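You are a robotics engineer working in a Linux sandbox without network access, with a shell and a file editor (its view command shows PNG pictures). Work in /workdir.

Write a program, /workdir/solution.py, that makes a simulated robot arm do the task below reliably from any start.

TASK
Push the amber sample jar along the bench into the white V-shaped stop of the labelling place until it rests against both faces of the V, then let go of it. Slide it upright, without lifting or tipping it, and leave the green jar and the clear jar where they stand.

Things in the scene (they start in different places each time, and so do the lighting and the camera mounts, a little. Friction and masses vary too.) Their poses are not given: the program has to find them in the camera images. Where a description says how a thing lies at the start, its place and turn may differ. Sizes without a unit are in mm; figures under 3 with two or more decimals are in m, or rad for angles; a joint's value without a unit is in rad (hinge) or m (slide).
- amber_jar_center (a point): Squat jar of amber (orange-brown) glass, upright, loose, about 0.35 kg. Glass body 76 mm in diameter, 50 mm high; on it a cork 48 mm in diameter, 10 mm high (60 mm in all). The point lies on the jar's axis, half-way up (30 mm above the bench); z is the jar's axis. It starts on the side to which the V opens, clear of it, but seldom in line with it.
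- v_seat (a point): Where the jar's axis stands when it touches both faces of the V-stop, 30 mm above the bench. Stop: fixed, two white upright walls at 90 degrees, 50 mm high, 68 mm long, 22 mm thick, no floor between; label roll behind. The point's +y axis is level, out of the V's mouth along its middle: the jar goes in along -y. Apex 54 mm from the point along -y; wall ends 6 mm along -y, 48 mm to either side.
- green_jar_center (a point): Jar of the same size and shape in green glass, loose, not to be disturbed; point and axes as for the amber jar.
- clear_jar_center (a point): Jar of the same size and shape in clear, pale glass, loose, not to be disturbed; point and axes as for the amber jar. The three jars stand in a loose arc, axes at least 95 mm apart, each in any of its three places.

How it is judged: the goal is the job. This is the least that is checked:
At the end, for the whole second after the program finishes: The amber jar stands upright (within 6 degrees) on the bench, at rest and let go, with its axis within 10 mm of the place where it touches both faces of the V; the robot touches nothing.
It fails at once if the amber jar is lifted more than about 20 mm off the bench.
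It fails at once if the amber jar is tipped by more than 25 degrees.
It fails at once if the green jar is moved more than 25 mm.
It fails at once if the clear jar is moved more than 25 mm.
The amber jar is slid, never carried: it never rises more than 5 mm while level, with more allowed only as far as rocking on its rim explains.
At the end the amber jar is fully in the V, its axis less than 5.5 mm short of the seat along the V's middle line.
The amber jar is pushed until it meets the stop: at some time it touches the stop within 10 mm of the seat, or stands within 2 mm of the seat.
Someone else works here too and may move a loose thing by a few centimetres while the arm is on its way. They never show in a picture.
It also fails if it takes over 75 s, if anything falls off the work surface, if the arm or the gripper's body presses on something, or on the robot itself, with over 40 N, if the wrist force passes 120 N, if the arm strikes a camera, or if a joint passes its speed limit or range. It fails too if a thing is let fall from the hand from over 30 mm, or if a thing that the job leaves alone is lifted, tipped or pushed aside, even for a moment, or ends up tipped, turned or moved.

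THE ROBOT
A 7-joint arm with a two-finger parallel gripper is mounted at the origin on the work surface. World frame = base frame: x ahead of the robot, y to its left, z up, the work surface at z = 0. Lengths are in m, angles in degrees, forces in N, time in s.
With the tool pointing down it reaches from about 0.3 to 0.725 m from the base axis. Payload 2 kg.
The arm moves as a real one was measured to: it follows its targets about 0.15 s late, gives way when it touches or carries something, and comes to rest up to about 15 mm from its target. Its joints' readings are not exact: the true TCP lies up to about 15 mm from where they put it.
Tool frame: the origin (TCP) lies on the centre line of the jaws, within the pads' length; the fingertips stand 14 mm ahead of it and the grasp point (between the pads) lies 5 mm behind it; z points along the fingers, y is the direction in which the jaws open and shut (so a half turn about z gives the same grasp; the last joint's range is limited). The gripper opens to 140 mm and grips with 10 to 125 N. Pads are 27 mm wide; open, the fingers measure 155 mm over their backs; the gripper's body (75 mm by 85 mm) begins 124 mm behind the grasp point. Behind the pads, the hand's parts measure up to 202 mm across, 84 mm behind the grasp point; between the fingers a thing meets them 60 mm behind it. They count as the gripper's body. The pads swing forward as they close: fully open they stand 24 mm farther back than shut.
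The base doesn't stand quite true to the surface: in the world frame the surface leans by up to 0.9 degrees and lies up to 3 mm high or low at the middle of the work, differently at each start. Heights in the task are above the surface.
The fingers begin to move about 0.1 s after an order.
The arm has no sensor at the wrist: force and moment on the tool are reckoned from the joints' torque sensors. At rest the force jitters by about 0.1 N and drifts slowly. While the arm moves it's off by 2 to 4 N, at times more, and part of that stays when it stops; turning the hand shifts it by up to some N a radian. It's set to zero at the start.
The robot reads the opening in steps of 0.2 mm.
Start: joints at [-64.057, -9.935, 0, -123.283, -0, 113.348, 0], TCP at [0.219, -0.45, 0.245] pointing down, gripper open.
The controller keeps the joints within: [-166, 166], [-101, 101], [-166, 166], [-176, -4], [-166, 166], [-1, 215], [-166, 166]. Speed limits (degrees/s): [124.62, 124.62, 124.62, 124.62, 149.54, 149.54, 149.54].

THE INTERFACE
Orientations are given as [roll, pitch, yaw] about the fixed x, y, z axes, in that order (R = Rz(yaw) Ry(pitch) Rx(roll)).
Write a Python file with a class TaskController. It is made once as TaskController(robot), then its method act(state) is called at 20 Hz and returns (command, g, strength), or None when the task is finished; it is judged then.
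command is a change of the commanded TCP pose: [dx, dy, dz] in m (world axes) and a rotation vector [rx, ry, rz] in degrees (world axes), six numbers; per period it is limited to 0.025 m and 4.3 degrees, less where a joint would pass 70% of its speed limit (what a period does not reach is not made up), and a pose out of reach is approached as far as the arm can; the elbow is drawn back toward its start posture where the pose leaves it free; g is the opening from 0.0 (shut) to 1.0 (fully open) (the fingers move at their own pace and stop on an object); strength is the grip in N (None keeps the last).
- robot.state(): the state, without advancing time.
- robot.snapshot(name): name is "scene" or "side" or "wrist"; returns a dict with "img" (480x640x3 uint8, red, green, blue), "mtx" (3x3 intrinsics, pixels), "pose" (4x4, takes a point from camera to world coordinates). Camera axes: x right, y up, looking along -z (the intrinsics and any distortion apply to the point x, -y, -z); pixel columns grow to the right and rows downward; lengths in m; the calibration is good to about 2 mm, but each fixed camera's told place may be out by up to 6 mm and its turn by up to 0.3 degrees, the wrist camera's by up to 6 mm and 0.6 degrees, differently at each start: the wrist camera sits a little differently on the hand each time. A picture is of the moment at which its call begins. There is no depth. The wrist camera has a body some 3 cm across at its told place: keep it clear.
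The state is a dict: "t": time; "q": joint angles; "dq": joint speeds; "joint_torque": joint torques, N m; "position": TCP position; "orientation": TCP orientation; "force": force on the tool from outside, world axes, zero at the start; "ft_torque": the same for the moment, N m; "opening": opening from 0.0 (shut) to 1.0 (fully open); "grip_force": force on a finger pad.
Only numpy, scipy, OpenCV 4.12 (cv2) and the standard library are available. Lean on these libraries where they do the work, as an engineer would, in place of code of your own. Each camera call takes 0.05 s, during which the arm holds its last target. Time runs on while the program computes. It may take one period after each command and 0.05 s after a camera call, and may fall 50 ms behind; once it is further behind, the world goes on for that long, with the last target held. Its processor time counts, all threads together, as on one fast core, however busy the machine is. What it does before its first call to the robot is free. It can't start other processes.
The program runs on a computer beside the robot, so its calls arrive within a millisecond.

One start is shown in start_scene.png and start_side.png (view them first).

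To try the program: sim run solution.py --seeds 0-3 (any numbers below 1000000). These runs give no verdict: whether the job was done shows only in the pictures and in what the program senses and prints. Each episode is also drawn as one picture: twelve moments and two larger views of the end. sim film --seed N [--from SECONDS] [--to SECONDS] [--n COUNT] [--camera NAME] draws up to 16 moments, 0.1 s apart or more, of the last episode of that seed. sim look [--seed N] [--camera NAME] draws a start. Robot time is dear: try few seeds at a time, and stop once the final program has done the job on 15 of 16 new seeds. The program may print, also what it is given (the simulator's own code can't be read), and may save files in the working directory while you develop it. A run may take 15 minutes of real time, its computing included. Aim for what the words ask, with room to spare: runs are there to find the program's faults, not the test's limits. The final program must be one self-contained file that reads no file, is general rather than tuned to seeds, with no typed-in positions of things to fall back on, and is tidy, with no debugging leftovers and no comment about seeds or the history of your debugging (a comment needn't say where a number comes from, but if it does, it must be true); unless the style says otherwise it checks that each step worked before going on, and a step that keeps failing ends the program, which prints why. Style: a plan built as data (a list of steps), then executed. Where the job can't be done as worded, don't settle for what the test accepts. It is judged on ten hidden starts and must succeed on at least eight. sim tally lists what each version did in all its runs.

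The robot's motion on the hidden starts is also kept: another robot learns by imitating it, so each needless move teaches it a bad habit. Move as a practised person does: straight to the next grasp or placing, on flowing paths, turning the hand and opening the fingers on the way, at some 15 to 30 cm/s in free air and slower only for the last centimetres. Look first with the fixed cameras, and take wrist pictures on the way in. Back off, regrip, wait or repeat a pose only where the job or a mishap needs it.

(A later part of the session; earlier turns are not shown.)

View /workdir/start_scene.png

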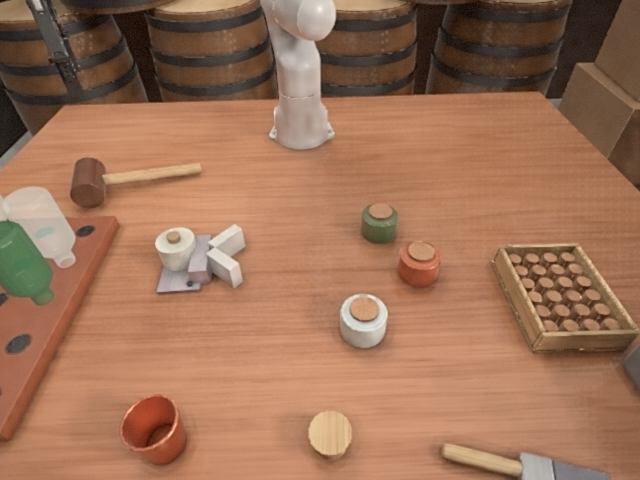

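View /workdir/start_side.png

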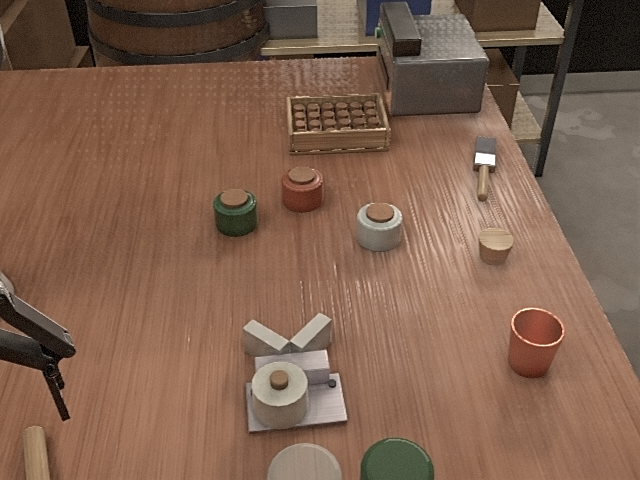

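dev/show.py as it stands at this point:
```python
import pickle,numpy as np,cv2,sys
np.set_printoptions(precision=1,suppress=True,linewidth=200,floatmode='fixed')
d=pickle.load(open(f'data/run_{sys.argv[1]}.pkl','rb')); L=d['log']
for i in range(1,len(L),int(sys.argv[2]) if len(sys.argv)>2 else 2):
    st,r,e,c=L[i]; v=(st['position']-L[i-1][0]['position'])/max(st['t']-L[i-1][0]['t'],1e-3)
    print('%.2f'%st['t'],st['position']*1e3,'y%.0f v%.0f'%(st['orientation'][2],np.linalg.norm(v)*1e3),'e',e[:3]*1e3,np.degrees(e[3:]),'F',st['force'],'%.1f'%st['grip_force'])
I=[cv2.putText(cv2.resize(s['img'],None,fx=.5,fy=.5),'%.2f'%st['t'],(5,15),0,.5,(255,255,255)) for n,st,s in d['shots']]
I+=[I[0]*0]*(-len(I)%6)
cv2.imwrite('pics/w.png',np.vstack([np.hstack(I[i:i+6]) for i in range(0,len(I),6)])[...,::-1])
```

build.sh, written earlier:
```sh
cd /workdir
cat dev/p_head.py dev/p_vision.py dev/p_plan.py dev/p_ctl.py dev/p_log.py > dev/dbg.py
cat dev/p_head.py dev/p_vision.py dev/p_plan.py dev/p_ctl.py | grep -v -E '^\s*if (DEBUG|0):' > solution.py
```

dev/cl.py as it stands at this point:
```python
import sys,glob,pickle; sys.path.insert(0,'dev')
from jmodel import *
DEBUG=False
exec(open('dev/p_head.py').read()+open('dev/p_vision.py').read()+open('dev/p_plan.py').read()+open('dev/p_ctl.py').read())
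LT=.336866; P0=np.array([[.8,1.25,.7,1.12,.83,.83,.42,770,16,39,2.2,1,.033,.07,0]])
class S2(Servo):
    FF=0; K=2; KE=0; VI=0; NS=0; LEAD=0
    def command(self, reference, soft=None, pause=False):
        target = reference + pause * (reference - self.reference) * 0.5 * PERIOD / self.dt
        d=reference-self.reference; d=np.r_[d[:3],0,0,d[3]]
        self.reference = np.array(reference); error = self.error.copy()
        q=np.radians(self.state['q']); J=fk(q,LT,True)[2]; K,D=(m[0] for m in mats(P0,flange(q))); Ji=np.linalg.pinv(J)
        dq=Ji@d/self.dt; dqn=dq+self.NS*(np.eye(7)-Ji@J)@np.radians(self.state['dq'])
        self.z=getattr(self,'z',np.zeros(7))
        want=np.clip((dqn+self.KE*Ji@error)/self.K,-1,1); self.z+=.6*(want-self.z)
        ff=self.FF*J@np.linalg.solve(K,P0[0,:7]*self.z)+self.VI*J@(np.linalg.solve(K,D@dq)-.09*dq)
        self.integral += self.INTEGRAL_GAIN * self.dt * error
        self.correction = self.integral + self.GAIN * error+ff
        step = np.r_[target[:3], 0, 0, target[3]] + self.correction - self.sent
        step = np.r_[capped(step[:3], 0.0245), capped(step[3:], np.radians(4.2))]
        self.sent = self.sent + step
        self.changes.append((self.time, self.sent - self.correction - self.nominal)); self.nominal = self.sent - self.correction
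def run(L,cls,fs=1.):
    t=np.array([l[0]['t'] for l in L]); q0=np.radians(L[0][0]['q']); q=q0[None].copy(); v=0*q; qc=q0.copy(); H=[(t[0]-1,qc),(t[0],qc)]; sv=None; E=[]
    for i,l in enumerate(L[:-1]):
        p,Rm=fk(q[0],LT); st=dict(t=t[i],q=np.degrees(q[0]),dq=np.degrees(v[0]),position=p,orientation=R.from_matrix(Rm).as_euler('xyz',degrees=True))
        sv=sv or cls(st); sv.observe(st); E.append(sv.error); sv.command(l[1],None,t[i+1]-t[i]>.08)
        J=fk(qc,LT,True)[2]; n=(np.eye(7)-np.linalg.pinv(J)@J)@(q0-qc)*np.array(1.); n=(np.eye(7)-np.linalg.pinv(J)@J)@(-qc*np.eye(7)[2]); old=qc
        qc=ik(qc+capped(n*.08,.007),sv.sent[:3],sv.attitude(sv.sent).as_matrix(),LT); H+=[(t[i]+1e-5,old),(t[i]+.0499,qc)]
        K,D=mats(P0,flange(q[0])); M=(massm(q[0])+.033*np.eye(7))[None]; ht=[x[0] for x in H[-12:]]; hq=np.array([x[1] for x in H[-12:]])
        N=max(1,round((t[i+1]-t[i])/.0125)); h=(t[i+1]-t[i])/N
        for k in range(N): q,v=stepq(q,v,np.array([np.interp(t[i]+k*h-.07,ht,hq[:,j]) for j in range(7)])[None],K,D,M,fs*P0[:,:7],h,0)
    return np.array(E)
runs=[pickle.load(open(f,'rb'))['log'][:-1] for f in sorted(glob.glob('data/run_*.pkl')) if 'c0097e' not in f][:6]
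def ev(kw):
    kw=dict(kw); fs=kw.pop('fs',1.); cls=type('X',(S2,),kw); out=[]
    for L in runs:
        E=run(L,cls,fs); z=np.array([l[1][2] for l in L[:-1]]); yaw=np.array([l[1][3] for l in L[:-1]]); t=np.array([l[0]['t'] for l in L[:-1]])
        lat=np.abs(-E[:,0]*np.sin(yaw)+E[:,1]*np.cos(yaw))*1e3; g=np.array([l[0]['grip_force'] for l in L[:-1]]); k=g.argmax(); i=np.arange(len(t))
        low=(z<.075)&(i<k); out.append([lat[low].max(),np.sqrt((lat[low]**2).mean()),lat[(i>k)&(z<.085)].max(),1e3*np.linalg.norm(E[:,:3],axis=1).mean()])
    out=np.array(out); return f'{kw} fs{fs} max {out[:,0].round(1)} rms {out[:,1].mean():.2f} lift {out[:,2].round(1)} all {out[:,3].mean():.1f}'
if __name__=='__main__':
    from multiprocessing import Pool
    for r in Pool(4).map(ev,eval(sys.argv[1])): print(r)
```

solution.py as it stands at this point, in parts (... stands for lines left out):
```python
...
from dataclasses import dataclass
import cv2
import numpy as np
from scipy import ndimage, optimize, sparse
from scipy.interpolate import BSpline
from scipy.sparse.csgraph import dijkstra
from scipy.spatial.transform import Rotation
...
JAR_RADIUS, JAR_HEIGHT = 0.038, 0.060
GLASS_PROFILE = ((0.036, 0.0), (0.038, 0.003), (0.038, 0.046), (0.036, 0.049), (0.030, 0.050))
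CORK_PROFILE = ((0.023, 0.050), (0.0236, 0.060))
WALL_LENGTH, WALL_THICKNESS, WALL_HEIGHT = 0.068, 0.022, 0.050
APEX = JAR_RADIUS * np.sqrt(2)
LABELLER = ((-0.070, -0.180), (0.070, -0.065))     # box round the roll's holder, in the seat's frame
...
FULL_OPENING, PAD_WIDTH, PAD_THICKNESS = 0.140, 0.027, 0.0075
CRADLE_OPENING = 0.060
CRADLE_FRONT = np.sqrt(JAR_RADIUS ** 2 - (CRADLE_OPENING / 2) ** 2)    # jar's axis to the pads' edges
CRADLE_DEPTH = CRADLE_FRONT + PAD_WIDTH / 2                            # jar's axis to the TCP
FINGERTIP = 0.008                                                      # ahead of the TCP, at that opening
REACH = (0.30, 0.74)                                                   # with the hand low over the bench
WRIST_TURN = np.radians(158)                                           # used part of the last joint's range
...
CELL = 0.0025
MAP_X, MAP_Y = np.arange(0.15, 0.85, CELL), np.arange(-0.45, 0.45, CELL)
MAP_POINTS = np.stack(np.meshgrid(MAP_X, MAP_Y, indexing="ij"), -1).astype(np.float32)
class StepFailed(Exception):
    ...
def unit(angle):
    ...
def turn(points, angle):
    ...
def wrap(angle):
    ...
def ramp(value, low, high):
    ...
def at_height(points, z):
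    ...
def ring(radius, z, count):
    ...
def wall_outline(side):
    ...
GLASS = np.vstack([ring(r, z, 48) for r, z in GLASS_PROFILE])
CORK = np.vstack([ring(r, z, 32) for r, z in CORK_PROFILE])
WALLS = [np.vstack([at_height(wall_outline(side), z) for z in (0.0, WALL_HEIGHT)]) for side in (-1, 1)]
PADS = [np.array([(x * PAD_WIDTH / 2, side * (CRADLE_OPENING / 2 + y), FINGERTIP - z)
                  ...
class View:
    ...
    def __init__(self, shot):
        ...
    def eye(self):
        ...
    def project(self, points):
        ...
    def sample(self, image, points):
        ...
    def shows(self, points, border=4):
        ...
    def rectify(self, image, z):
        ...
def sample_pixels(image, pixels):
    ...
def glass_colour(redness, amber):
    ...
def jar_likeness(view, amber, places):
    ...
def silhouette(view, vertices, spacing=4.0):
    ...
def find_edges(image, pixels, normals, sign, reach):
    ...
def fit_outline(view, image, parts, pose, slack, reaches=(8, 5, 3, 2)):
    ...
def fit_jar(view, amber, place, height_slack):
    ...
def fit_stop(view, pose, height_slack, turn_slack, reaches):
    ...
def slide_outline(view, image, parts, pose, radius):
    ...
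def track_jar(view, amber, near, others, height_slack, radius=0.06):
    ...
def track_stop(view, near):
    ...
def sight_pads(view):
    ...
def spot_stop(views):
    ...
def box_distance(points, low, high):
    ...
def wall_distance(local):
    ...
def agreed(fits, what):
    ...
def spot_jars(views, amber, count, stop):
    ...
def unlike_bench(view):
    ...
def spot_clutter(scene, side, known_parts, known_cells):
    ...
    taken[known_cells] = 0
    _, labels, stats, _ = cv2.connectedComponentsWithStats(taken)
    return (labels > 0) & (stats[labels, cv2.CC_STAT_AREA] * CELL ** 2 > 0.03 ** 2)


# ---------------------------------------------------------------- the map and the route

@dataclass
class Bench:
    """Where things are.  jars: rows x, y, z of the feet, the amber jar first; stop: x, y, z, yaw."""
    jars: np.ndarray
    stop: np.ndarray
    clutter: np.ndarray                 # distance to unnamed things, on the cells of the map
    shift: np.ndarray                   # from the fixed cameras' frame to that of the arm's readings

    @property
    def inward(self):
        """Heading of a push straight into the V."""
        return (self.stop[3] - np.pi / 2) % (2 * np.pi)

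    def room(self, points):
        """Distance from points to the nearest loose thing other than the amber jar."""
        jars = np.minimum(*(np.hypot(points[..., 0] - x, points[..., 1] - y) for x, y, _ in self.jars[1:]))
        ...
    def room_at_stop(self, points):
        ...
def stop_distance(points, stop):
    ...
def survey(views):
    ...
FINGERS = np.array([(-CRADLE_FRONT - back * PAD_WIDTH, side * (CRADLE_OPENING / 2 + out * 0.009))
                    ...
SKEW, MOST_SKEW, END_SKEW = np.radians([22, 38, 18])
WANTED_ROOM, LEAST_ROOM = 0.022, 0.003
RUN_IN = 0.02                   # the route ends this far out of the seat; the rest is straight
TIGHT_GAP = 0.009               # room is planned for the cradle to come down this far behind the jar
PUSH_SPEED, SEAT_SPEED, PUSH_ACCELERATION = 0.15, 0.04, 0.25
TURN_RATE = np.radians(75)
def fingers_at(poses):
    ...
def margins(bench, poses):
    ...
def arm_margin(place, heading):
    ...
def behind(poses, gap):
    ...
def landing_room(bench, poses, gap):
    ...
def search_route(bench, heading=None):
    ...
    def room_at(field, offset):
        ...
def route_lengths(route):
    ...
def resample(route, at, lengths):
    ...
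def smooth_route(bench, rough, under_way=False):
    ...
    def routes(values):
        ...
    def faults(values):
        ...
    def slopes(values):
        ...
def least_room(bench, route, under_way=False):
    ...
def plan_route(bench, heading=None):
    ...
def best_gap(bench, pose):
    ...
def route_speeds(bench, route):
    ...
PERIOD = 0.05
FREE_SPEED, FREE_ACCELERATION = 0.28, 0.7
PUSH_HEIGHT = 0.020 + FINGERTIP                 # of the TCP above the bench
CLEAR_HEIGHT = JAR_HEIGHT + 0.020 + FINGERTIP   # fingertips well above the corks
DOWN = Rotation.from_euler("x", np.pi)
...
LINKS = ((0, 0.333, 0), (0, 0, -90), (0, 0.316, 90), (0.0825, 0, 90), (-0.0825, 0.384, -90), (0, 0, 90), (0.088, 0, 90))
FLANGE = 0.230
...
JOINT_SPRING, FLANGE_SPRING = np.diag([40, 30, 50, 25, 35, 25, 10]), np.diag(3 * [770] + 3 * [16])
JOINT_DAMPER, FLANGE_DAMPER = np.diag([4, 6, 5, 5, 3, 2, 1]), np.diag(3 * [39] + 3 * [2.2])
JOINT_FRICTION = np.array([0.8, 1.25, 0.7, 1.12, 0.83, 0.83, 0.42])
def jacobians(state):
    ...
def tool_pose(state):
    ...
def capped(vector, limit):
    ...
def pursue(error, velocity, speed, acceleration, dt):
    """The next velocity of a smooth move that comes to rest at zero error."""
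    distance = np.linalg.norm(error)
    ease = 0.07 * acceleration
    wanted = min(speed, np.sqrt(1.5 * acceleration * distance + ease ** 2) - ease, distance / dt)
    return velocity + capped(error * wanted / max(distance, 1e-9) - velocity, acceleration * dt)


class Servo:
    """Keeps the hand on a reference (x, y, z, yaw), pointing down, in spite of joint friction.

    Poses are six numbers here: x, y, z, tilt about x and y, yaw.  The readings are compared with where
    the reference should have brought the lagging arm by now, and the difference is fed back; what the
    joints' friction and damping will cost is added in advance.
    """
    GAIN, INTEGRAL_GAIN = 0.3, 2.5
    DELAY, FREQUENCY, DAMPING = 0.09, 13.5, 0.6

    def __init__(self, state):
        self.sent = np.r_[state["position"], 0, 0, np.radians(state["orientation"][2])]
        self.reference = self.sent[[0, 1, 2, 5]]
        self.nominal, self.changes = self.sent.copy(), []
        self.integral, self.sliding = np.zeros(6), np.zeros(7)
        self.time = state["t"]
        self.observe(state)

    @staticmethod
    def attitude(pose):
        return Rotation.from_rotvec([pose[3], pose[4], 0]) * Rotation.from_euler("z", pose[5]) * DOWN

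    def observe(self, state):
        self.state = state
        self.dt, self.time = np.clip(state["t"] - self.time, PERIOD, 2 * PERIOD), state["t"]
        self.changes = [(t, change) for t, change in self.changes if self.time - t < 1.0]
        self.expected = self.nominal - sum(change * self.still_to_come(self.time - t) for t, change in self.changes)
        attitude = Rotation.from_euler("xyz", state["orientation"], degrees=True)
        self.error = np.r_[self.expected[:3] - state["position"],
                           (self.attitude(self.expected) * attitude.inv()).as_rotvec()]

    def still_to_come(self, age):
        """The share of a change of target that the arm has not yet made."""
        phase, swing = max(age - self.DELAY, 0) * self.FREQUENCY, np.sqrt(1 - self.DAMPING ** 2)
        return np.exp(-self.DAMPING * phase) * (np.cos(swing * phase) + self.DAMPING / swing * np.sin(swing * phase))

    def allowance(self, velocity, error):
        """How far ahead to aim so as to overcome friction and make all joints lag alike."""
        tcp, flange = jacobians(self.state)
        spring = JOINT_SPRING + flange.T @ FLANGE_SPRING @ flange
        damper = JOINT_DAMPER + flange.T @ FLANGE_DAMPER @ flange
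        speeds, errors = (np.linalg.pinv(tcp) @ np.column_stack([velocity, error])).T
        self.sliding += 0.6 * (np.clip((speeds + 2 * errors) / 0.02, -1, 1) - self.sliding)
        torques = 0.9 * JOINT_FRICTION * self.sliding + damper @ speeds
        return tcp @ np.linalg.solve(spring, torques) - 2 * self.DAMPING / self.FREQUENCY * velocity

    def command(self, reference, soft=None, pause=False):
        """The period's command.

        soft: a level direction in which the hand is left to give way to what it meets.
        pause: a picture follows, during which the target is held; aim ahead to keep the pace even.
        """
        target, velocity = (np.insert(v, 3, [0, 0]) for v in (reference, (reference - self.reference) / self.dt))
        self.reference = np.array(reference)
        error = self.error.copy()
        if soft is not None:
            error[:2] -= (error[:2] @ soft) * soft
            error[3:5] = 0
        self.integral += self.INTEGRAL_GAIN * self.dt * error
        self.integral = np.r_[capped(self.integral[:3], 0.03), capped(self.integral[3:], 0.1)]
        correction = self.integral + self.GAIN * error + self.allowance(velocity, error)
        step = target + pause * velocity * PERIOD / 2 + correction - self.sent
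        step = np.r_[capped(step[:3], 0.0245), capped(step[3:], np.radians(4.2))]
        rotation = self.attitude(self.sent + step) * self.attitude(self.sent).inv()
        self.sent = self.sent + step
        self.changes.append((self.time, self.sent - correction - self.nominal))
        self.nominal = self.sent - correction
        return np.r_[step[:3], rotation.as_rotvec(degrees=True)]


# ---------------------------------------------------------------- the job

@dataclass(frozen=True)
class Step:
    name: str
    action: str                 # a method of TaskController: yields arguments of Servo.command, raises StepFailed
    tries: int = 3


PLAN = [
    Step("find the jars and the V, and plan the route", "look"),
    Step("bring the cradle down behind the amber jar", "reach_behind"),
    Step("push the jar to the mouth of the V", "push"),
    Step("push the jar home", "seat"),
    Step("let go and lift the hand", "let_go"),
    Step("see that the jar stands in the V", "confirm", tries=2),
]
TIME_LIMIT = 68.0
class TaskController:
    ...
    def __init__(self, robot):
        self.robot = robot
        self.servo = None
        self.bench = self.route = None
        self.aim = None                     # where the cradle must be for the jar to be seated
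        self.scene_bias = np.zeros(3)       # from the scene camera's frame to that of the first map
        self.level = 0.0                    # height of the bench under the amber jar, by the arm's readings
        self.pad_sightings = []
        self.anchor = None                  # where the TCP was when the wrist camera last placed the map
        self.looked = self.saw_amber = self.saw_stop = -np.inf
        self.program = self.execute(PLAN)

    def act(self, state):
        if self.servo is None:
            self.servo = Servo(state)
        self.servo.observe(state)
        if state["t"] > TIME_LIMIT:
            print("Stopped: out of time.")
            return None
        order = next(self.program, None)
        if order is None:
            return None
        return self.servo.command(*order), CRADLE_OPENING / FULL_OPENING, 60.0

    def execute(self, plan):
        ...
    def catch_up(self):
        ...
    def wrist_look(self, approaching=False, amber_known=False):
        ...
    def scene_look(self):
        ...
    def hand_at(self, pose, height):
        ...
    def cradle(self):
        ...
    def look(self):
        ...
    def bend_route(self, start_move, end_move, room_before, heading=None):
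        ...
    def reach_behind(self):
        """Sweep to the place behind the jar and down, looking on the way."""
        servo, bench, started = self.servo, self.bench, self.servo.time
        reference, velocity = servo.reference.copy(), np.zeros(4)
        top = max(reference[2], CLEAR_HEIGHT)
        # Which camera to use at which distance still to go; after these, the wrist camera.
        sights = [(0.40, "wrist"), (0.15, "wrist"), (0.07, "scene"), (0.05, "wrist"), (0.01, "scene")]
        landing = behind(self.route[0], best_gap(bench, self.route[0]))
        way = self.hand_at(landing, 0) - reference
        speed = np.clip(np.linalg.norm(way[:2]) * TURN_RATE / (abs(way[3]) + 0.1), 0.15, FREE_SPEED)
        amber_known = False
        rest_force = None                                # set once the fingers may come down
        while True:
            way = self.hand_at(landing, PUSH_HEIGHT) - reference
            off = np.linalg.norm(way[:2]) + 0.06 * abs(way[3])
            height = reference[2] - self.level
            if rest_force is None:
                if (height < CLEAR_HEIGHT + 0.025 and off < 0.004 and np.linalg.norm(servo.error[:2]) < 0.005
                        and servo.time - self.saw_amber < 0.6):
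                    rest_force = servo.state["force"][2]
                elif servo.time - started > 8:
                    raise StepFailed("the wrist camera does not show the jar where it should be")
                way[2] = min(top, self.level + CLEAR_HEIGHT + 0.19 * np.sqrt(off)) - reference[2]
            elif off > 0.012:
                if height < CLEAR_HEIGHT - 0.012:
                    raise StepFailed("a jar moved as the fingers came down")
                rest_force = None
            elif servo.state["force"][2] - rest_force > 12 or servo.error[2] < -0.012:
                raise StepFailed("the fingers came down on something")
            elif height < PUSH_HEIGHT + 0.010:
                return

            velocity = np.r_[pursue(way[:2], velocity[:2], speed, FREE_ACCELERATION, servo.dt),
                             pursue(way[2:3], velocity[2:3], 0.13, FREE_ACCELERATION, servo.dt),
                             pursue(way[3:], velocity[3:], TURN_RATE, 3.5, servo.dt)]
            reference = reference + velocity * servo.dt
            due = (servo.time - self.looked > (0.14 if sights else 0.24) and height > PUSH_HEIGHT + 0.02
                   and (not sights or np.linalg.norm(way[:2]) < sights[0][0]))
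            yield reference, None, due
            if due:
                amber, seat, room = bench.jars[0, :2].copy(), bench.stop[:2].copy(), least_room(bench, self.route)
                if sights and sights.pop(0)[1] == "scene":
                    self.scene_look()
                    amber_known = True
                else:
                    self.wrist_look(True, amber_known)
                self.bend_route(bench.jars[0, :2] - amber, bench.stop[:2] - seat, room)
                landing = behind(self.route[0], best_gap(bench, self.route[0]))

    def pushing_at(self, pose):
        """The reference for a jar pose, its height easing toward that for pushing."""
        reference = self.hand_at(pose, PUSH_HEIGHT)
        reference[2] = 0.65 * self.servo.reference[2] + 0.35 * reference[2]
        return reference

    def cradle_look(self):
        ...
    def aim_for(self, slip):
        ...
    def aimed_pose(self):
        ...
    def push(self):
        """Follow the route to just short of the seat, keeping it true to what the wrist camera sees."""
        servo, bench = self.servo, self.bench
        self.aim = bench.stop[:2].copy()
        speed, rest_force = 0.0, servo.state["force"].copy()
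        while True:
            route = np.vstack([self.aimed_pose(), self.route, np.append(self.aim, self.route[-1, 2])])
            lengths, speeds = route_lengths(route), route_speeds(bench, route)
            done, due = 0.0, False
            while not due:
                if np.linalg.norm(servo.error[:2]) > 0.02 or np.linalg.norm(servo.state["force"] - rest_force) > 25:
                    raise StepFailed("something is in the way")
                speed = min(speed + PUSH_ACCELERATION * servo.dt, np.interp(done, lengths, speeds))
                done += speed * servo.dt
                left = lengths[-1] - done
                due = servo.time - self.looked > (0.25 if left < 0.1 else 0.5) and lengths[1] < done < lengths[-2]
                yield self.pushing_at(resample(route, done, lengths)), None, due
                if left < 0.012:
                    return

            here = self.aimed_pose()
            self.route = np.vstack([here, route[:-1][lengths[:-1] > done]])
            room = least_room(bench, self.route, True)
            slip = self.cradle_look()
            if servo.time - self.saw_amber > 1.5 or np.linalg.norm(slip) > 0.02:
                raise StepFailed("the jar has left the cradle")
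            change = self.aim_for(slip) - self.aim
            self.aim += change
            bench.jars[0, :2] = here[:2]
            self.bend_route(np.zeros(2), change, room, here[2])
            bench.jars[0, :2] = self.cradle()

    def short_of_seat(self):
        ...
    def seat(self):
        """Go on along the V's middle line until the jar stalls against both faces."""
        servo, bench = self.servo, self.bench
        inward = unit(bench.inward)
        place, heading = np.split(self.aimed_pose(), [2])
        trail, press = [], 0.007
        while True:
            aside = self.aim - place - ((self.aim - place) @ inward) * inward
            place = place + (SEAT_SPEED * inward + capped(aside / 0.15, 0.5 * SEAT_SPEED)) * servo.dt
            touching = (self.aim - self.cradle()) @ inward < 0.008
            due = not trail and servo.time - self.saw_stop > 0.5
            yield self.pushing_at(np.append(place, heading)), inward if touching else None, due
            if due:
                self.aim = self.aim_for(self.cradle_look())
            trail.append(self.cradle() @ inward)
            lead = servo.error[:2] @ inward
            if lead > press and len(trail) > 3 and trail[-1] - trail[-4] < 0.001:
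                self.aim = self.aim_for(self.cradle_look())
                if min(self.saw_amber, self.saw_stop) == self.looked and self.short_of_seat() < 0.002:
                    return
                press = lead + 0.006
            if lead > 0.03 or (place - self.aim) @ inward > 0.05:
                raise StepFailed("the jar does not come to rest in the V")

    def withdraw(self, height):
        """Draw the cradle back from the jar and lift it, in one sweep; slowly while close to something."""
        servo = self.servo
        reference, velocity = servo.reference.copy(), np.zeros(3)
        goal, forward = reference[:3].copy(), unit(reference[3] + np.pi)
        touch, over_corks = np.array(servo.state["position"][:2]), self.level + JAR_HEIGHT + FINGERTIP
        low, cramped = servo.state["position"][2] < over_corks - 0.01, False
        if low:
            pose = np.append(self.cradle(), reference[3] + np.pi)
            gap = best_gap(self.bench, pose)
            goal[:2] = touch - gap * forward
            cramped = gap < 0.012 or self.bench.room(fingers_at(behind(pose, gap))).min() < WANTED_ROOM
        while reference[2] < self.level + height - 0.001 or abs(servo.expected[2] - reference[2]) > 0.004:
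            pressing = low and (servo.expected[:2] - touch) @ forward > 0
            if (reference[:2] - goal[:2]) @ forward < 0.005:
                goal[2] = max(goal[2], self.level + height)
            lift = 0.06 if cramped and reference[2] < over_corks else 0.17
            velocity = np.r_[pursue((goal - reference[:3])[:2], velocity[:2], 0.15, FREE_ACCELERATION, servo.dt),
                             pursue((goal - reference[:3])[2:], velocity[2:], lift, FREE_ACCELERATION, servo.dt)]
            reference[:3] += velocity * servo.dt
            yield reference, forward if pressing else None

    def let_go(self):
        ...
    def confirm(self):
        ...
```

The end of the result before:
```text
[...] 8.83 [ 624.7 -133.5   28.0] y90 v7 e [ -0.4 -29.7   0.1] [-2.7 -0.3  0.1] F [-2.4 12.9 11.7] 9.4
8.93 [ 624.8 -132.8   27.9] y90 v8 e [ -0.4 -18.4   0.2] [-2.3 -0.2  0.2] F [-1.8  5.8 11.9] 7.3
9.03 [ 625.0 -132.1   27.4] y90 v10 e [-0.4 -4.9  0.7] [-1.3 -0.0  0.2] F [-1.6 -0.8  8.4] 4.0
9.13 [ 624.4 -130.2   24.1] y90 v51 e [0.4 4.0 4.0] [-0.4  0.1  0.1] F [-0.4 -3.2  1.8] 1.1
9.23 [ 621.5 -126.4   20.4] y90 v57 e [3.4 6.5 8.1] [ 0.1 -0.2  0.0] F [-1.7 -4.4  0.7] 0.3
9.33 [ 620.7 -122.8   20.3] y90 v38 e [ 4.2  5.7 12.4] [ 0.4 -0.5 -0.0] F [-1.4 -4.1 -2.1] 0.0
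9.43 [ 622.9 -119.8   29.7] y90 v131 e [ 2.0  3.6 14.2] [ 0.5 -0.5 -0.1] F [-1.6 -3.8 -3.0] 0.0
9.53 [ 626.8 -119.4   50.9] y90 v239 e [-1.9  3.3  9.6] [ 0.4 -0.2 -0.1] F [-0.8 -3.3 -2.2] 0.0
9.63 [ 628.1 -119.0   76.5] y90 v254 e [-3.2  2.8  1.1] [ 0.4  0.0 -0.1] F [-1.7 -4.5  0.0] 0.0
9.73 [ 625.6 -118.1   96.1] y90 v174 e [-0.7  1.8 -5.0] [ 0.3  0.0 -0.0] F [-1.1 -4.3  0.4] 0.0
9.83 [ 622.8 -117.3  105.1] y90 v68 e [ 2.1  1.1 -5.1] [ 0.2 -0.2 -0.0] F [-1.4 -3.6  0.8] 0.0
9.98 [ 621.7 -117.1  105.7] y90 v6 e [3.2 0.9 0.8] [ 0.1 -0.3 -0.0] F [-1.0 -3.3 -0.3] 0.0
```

```bash
cd /workdir; python3 - <<'E'
def sub(f,*pairs):
    s=open(f).read()
    for a,b in pairs:
        assert a in s,(f,a); s=s.replace(a,b)
    open(f,'w').write(s)
sub('dev/p_ctl.py',
('''class Servo:''','''@dataclass
class Order:
    """What a step wants of the arm for one period."""
    reference: np.ndarray       # x, y, z, yaw
    pause: bool = False         # a picture follows, during which the target is held
    cradling: bool = False      # the pads cling to the jar: insisting on the height would press or lift it
    soft: np.ndarray = None     # a level direction in which the hand is left to give way to what it meets


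class Servo:'''),
('''    def command(self, reference, soft=None, pause=False):
        """The period's command.

        soft: a level direction in which the hand is left to give way to what it meets.
        pause: a picture follows, during which the target is held; aim ahead to keep the pace even.
        """
''','''    def command(self, order):
        """The period's command.  Before a pause it aims ahead, to keep the pace even."""
        reference, soft = order.reference, order.soft
'''),
("        if soft is not None:\n","        if order.cradling:\n            error[2] -= np.clip(error[2], -0.004, 0.004)\n        if soft is not None:\n"),
("target + pause * velocity","target + order.pause * velocity"),
("yields arguments of Servo.command, raises","yields Orders, raises"),("command(*order)","command(order)"),
("            yield reference, None, due\n","            yield Order(reference, due)\n"),
("yield self.pushing_at(resample(route, done, lengths)), None, due","yield Order(self.pushing_at(resample(route, done, lengths)), due, cradling=done > lengths[1])"),
("yield self.pushing_at(np.append(place, heading)), inward if touching else None, due","yield Order(self.pushing_at(np.append(place, heading)), due, True, inward if touching else None)"),
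("yield reference, forward if pressing else None","yield Order(reference, cradling=pressing, soft=forward if pressing else None)"),
('''        """The reference for a jar pose, its height easing toward that for pushing."""
        reference = self.hand_at(pose, PUSH_HEIGHT)
        reference[2] = 0.65 * self.servo.reference[2] + 0.35 * reference[2]
''','''        """The reference for a jar pose.  Its height eases toward that for pushing, and up if the hand bears down."""
        servo = self.servo
        bearing = servo.state["force"][2] - self.free_force[2]
        self.push_z += 0.002 * np.clip(bearing - 2.5, 0, 5) * servo.dt
        self.push_z = np.clip(self.push_z, self.level + PUSH_HEIGHT - 0.005, self.level + PUSH_HEIGHT + 0.008)
        reference = self.hand_at(pose, 0)
        reference[2] = 0.6 * servo.reference[2] + 0.4 * self.push_z
'''),
('''        speed, rest_force = 0.0, servo.state["force"].copy()
''','''        self.push_z, self.free_force = self.level + PUSH_HEIGHT, np.array(servo.state["force"])
        speed = 0.0
'''),
('''                if np.linalg.norm(servo.error[:2]) > 0.02 or np.linalg.norm(servo.state["force"] - rest_force) > 25:
''','''                resistance = np.linalg.norm(servo.state["force"] - self.free_force)
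                if np.linalg.norm(servo.error[:2]) > 0.02 or resistance > 25:
'''),
("        self.scene_bias = np.zeros(3) ","        self.push_z = self.free_force = None\n        self.scene_bias = np.zeros(3) "),
("                press = lead + 0.006\n","""                across = unit(bench.stop[3])             # it is caught on one face: lean it toward the other
                self.aim += np.clip((bench.stop[:2] - bench.jars[0, :2]) @ across, -0.004, 0.004) * across
                press = lead + 0.005
"""))
E
sh dev/build.sh; python3 -m pyflakes solution.py; sim run dev/dbg.py --seeds 2006,2003 > data/o4.txt; python3 dev/sum.py data/o4.txt; for h in $(grep -oP 'log \K\w+' data/o4.txt); do python3 dev/show.py $h 3 | tail -36; done
```

```text
seed 2006: ran (10.78 s, 0.28 s of it while the program computed)  {'wrist_N': 11.94, 'joint_speed': 0.32}; upsets: ['amber_jar was moved 24 mm at 2.5 s']
    PLAN room 29.3 fixed 14.1 lim 94.8 [294. 271.]
    RESHAPE 29.3 -> 12.2
    PLAN room 12.2 fixed 14.1 lim 83.1 [316. 270.]
    short 0.2 lead 12.5
    final 0.4
    Done: the amber jar stands in the V.
     5feac1 {'look': 0.0, 'reach_behind': 0.33, 'push': 4.18, 'seat': 7.43, 'let_go': 8.23, 'confirm': 9.43} err land 1.6 push-lat 1.9 lift-lat 4.6 minroom 14.2 q7 106
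     pads [2.7 4.3 0.5] [0.2 0.1 0.3] ['0.40', '0.39', '0.45', '0.52', '0.48'] slips ['[ 4.4 -6. ]', '[-0.3  0.1]', '[-0.3  0.2]', '[-0.4  0.3]', '[-0.4  0.4]', '[-0.3  0.5]']
     amber l 0.60 f 0.31 stop f ['0.49', '0.74', '0.76']
seed 2003: ran (8.35 s, 0.2 s of it while the program computed)  {'wrist_N': 9.29, 'joint_speed': 0.37}
    PLAN room 53.2 fixed 14.1 lim 31.4 [324. 315.]
    short 0.1 lead 9.2
    final 0.7
    Done: the amber jar stands in the V.
     8c05be {'look': 0.0, 'reach_behind': 0.3, 'push': 4.05, 'seat': 5.05, 'let_go': 5.8, 'confirm': 7.0} err land 1.4 push-lat 2.0 lift-lat 2.8 minroom 65.8 q7 139
     pads [1.5 2.8 0.8] [0.1 0.9 0.1] ['0.46', '0.43', '0.35', '0.34'] slips ['[ 4.6 -5.2]', '[-1.1  1.4]']
     amber l 0.85 f 0.51 stop f ['0.22', '0.74', '0.55', '0.81', '0.80']
3.73 [488.7 255.3 110.8] y134 v98 e [ 1.4 -0.7  0.0] [ 0.0 -0.0  1.0] F [-3.2 -4.2  1.0] 0.0
3.88 [490.4 252.4  93.2] y136 v118 e [-0.3  2.3  0.5] [-0.0  0.0  0.3] F [-0.8 -5.3  1.3] 0.0
4.08 [489.4 255.3  66.6] y137 v144 e [ 0.8 -0.2 -0.3] [ 0.0  0.0 -0.4] F [-0.2 -3.3 -0.7] 0.0
4.23 [489.0 256.4  47.6] y137 v122 e [ 0.9 -0.9  0.5] [ 0.0 -0.0 -0.5] F [ 0.5 -3.7  0.9] 0.0
4.38 [490.1 255.2  33.1] y136 v80 e [0.1 0.3 1.5] [-0.0 -0.1 -0.2] F [ 0.1 -4.8  1.6] 0.0
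4.53 [494.6 251.7  28.5] y136 v52 e [-0.8  0.4  1.1] [-0.0 -0.1 -0.0] F [-0.2 -3.7  0.9] 0.0
4.73 [505.5 240.8  30.1] y135 v81 e [-1.1 -0.5 -0.9] [0.1 0.3 0.2] F [-0.9 -3.3  0.9] 0.8
4.88 [512.1 228.7  30.3] y133 v116 e [ 0.8 -3.7 -1.0] [-0.2  0.2 -0.0] F [-1.5 -3.0 -0.9] 0.8
5.03 [523.4 207.5  30.4] y129 v170 e [-0.1 -1.9 -1.2] [-0.0  0.2 -0.3] F [-3.6 -0.9 -1.3] 0.8
5.23 [538.5 180.4  30.5] y124 v147 e [-1.0 -0.5 -1.3] [ 0.1  0.2 -0.3] F [-1.4 -3.0  0.9] 0.9
5.38 [548.3 162.2  30.6] y120 v128 e [-0.5 -1.5 -1.4] [ 0.0  0.1 -0.2] F [-2.4 -0.5  0.9] 0.9
5.53 [557.8 142.3  30.8] y117 v156 e [-0.1 -1.4 -1.6] [ 0.0  0.1 -0.1] F [-0.7 -3.7  1.2] 0.9
5.68 [567.6 120.4  30.9] y114 v158 e [-0.3  0.1 -1.7] [ 0.0  0.1 -0.1] F [-0.7 -3.8  0.9] 0.9
5.88 [579.3  92.8  31.0] y110 v151 e [-0.1 -0.5 -1.8] [-0.0  0.0 -0.2] F [ 0.3 -2.9  2.2] 0.9
6.03 [587.0  73.5  31.1] y108 v139 e [-0.1 -0.9 -1.9] [-0.0  0.0 -0.2] F [-2.5 -2.0  2.8] 1.0
6.18 [594.7  51.8  31.2] y105 v158 e [-0.1 -0.6 -2.0] [-0.0  0.0  0.0] F [-1.3 -2.5  1.3] 1.0
6.33 [601.9  29.4  31.3] y103 v153 e [-0.2  0.3 -2.1] [0.0 0.0 0.2] F [-0.6 -2.4  1.0] 1.0
6.53 [610.5   0.7  31.4] y100 v146 e [-0.1 -0.1 -2.1] [ 0.0 -0.0  0.1] F [-2.3 -1.8  0.6] 1.1
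6.68 [616.2 -19.5  31.5] y98 v148 e [-0.1 -0.8 -2.3] [-0.0 -0.0  0.1] F [-1.5 -1.1  0.8] 1.1
6.88 [623.1 -50.6  31.6] y95 v157 e [-0.2  0.1 -2.4] [0.0 0.0 0.0] F [-2.3 -2.3  1.1] 1.1
7.03 [626.9 -71.6  31.7] y93 v145 e [-0.4 -0.2 -2.5] [-0.0  0.0  0.0] F [-3.0 -1.2  2.3] 1.2
7.23 [630.1 -98.4  31.8] y91 v118 e [-0.5  0.6 -2.6] [-0.0  0.0  0.0] F [-1.7 -2.6  1.7] 1.2
7.38 [ 630.3 -110.9   31.9] y90 v73 e [-1.3  0.4 -2.7] [-0.0  0.2 -0.1] F [-2.2 -2.0 -1.2] 1.1
7.53 [ 628.8 -119.2   31.9] y90 v50 e [-0.8  0.1 -2.7] [-0.0  0.2 -0.1] F [-2.0 -2.1  1.3] 1.1
7.68 [ 627.7 -125.5   32.0] y90 v39 e [-0.4 -0.2 -2.8] [-0.0  0.2  0.1] F [-1.0 -1.0  1.3] 1.1
7.83 [ 626.9 -130.9   31.9] y90 v32 e [ 0.0 -0.5 -2.7] [-0.1  0.0  0.1] F [-1.7  3.3  2.4] 2.8
7.98 [ 626.1 -131.7   32.0] y90 v8 e [ 0.6 -5.7 -2.7] [-0.2 -0.2 -0.1] F [-1.2  4.6  1.9] 2.9
8.13 [ 625.3 -132.8   32.0] y90 v4 e [  1.4 -10.6  -2.8] [-0.6 -0.4 -0.2] F [-0.8  7.7  0.8] 4.2
8.33 [ 625.4 -133.1   32.0] y90 v3 e [  1.1 -17.7  -2.8] [-1.3 -0.6 -0.0] F [-1.7  9.2  2.2] 5.9
8.48 [ 625.4 -132.1   31.8] y90 v7 e [ 0.7 -9.8 -2.5] [-1.3 -0.5  0.1] F [-2.5  0.0  2.9] 3.1
8.63 [ 625.6 -128.5   30.1] y89 v50 e [-0.0  3.3 -0.9] [-0.5 -0.4  0.3] F [-2.6 -4.3  0.4] 0.0
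8.78 [ 624.4 -118.7   27.9] y90 v61 e [1.0 2.0 3.2] [-0.1 -0.7  0.1] F [-3.6 -3.3 -2.7] 0.0
8.93 [ 628.3 -115.0   39.9] y90 v130 e [-3.0  0.0  5.2] [ 0.4 -0.0 -0.1] F [-1.0 -2.5 -1.4] 0.0
9.08 [ 630.1 -115.5   70.0] y90 v225 e [-4.8  0.5  0.4] [0.3 0.4 0.0] F [-3.7 -3.5  0.1] 0.0
9.23 [ 627.2 -116.0   98.1] y90 v152 e [-1.9  0.9 -6.3] [0.1 0.4 0.2] F [-1.7 -4.4  2.2] 0.0
9.38 [ 623.8 -115.2  106.8] y90 v24 e [ 1.5  0.1 -3.7] [-0.1  0.1  0.2] F [-1.4 -4.0 -0.1] 0.0
1.25 [ 293.1 -322.1  237.2] y-13 v209 e [ 1.7 -0.0  0.9] [ 0.1 -0.0  0.3] F [ 0.1 -3.6  0.5] 0.0
1.45 [ 316.8 -287.1  229.9] y2 v201 e [-0.9  0.1  1.2] [ 0.0 -0.1  0.4] F [ 0.6 -1.9 -0.9] 0.0
1.60 [ 330.5 -262.1  223.9] y12 v203 e [ 0.0  0.4 -0.3] [ 0.1 -0.1 -0.6] F [ 2.5 -3.8 -2.4] 0.0
1.75 [ 345.0 -235.3  216.5] y24 v210 e [ 1.0  0.3 -0.2] [ 0.1 -0.0  0.0] F [ 3.9 -2.7  0.3] 0.0
1.90 [ 360.4 -208.7  210.2] y36 v208 e [ 0.7  0.1 -0.1] [0.1 0.1 0.7] F [ 4.3 -3.7  0.2] 0.0
2.05 [ 375.2 -182.4  205.3] y48 v203 e [ 1.1 -0.1 -1.4] [0.2 0.3 0.3] F [ 4.4 -3.4 -0.9] 0.0
2.20 [ 390.8 -156.6  198.2] y59 v209 e [ 0.7  0.3 -0.8] [ 0.1  0.3 -0.1] F [ 5.0 -3.3  0.1] 0.0
2.35 [ 406.0 -130.3  189.1] y70 v210 e [0.7 0.3 1.3] [-0.0  0.2 -0.1] F [ 5.1 -3.0 -1.5] 0.0
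2.55 [428.9 -94.9 181.9] y85 v226 e [-1.4  0.7 -1.7] [-0.1  0.1  0.1] F [ 7.3 -2.1 -1.2] 0.0
2.70 [442.8 -69.7 173.6] y94 v203 e [-1.0  0.4 -1.1] [-0.1 -0.1 -0.4] F [ 5.8 -2.5  1.1] 0.0
2.90 [462.0 -32.7 159.9] y110 v224 e [ 0.4 -1.2  0.2] [-0.3 -0.1 -0.0] F [ 5.8 -3.8 -0.9] 0.0
3.10 [482.9   0.8 147.6] y123 v192 e [ 0.4 -0.9 -0.4] [-0.2 -0.1  0.3] F [ 6.7 -2.7 -0.2] 0.0
3.25 [498.9  22.0 137.1] y132 v172 e [ 0.1 -0.8 -0.6] [-0.1 -0.0  0.4] F [ 6.5 -0.5 -0.5] 0.0
3.45 [512.0  37.4 115.9] y141 v126 e [ 0.0 -1.5  1.5] [-0.1 -0.2  1.0] F [7.0 0.0 0.2] 0.0
3.65 [516.0  39.7  97.1] y144 v92 e [-0.8 -0.2  1.5] [-0.1 -0.1 -0.1] F [ 6.5 -1.3 -0.3] 0.0
3.80 [515.0  39.2  80.5] y144 v113 e [ 0.4  0.3 -0.8] [ 0.0  0.0 -0.5] F [ 5.7 -1.0 -0.8] 0.0
4.00 [514.6  38.9  53.2] y144 v149 e [ 1.4  0.3 -0.9] [ 0.0  0.0 -0.5] F [ 7.3 -1.1 -1.4] 0.0
4.15 [515.3  40.0  34.2] y144 v116 e [ 0.6 -0.0  1.2] [-0.0 -0.0 -0.3] F [ 5.7 -1.3 -1.4] 0.0
4.30 [517.0  40.2  23.0] y144 v52 e [ 0.1 -0.7  2.1] [-0.1 -0.2 -0.2] F [ 6.0 -1.9 -2.4] 0.0
4.50 [528.9  33.3  23.7] y144 v84 e [-3.0 -0.2 -0.8] [-0.1  0.3  0.1] F [ 5.0 -1.7 -0.1] 0.0
4.65 [538.5  27.4  24.3] y143 v74 e [ 0.8  0.3 -1.3] [-0.1  0.1  0.2] F [ 3.6  0.5 -0.6] 0.6
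4.85 [563.3  20.5  24.4] y139 v143 e [ 1.6 -1.6 -1.4] [ 0.0  0.2 -0.2] F [5.4 1.3 1.3] 0.7
5.00 [577.5   8.8  24.2] y136 v101 e [-1.0 -0.3 -1.3] [ 0.2  0.2 -0.7] F [6.0 0.1 3.5] 0.9
5.15 [583.3   0.1  24.4] y135 v54 e [-2.1 -0.4 -1.5] [ 0.3  0.1 -0.6] F [ 6.4 -0.2  1.4] 0.8
5.30 [585.3  -5.0  24.6] y135 v33 e [-1.4 -1.5 -1.4] [0.1 0.0 0.1] F [ 8.0 -0.2 -0.1] 0.8
5.45 [586.9 -10.9  24.6] y135 v46 e [-0.4 -0.6 -1.4] [0.1 0.0 0.2] F [6.5 0.6 0.2] 0.7
5.60 [586.5 -13.6  24.8] y135 v12 e [ 2.8 -3.2 -1.5] [ 0.1 -0.4 -0.1] F [3.5 3.0 0.5] 1.9
5.80 [586.3 -14.9  25.0] y135 v3 e [ 6.7 -9.0 -1.7] [-0.3 -0.9 -0.3] F [1.7 6.8 1.1] 3.3
5.95 [585.9 -14.8  24.8] y135 v9 e [  8.1 -11.7  -1.5] [-0.5 -1.1 -0.2] F [3.8 5.4 2.9] 3.0
6.10 [584.6 -13.1  24.1] y135 v28 e [ 0.5 -2.9 -0.8] [-0.4 -0.4  0.1] F [ 6.6 -2.4 -0.9] 0.1
6.25 [576.0  -7.8  20.9] y135 v71 e [0.7 1.9 2.4] [-0.4 -0.4  0.4] F [ 4.4 -0.6 -1.8] 0.0
6.40 [572.8  -1.0  25.1] y135 v72 e [ 0.9 -1.4  2.9] [-0.3 -0.2  0.2] F [ 4.6 -2.8 -1.7] 0.0
6.55 [576.0  -0.6  44.7] y135 v167 e [-2.5 -1.5  2.4] [-0.1  0.3  0.1] F [ 7.3  0.8 -1.0] 0.0
6.70 [576.9  -3.7  74.5] y135 v200 e [-3.3  1.5 -1.8] [0.1 0.4 0.3] F [ 6.3 -0.4 -0.2] 0.0
6.85 [574.1  -4.5  95.7] y135 v107 e [-0.5  2.3 -4.8] [0.3 0.3 0.3] F [ 5.8 -1.5 -1.6] 0.0
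7.05 [571.7  -4.4 101.3] y135 v8 e [ 1.8  2.3 -0.4] [ 0.3 -0.0  0.1] F [ 5.8 -0.0 -0.6] 0.0
```

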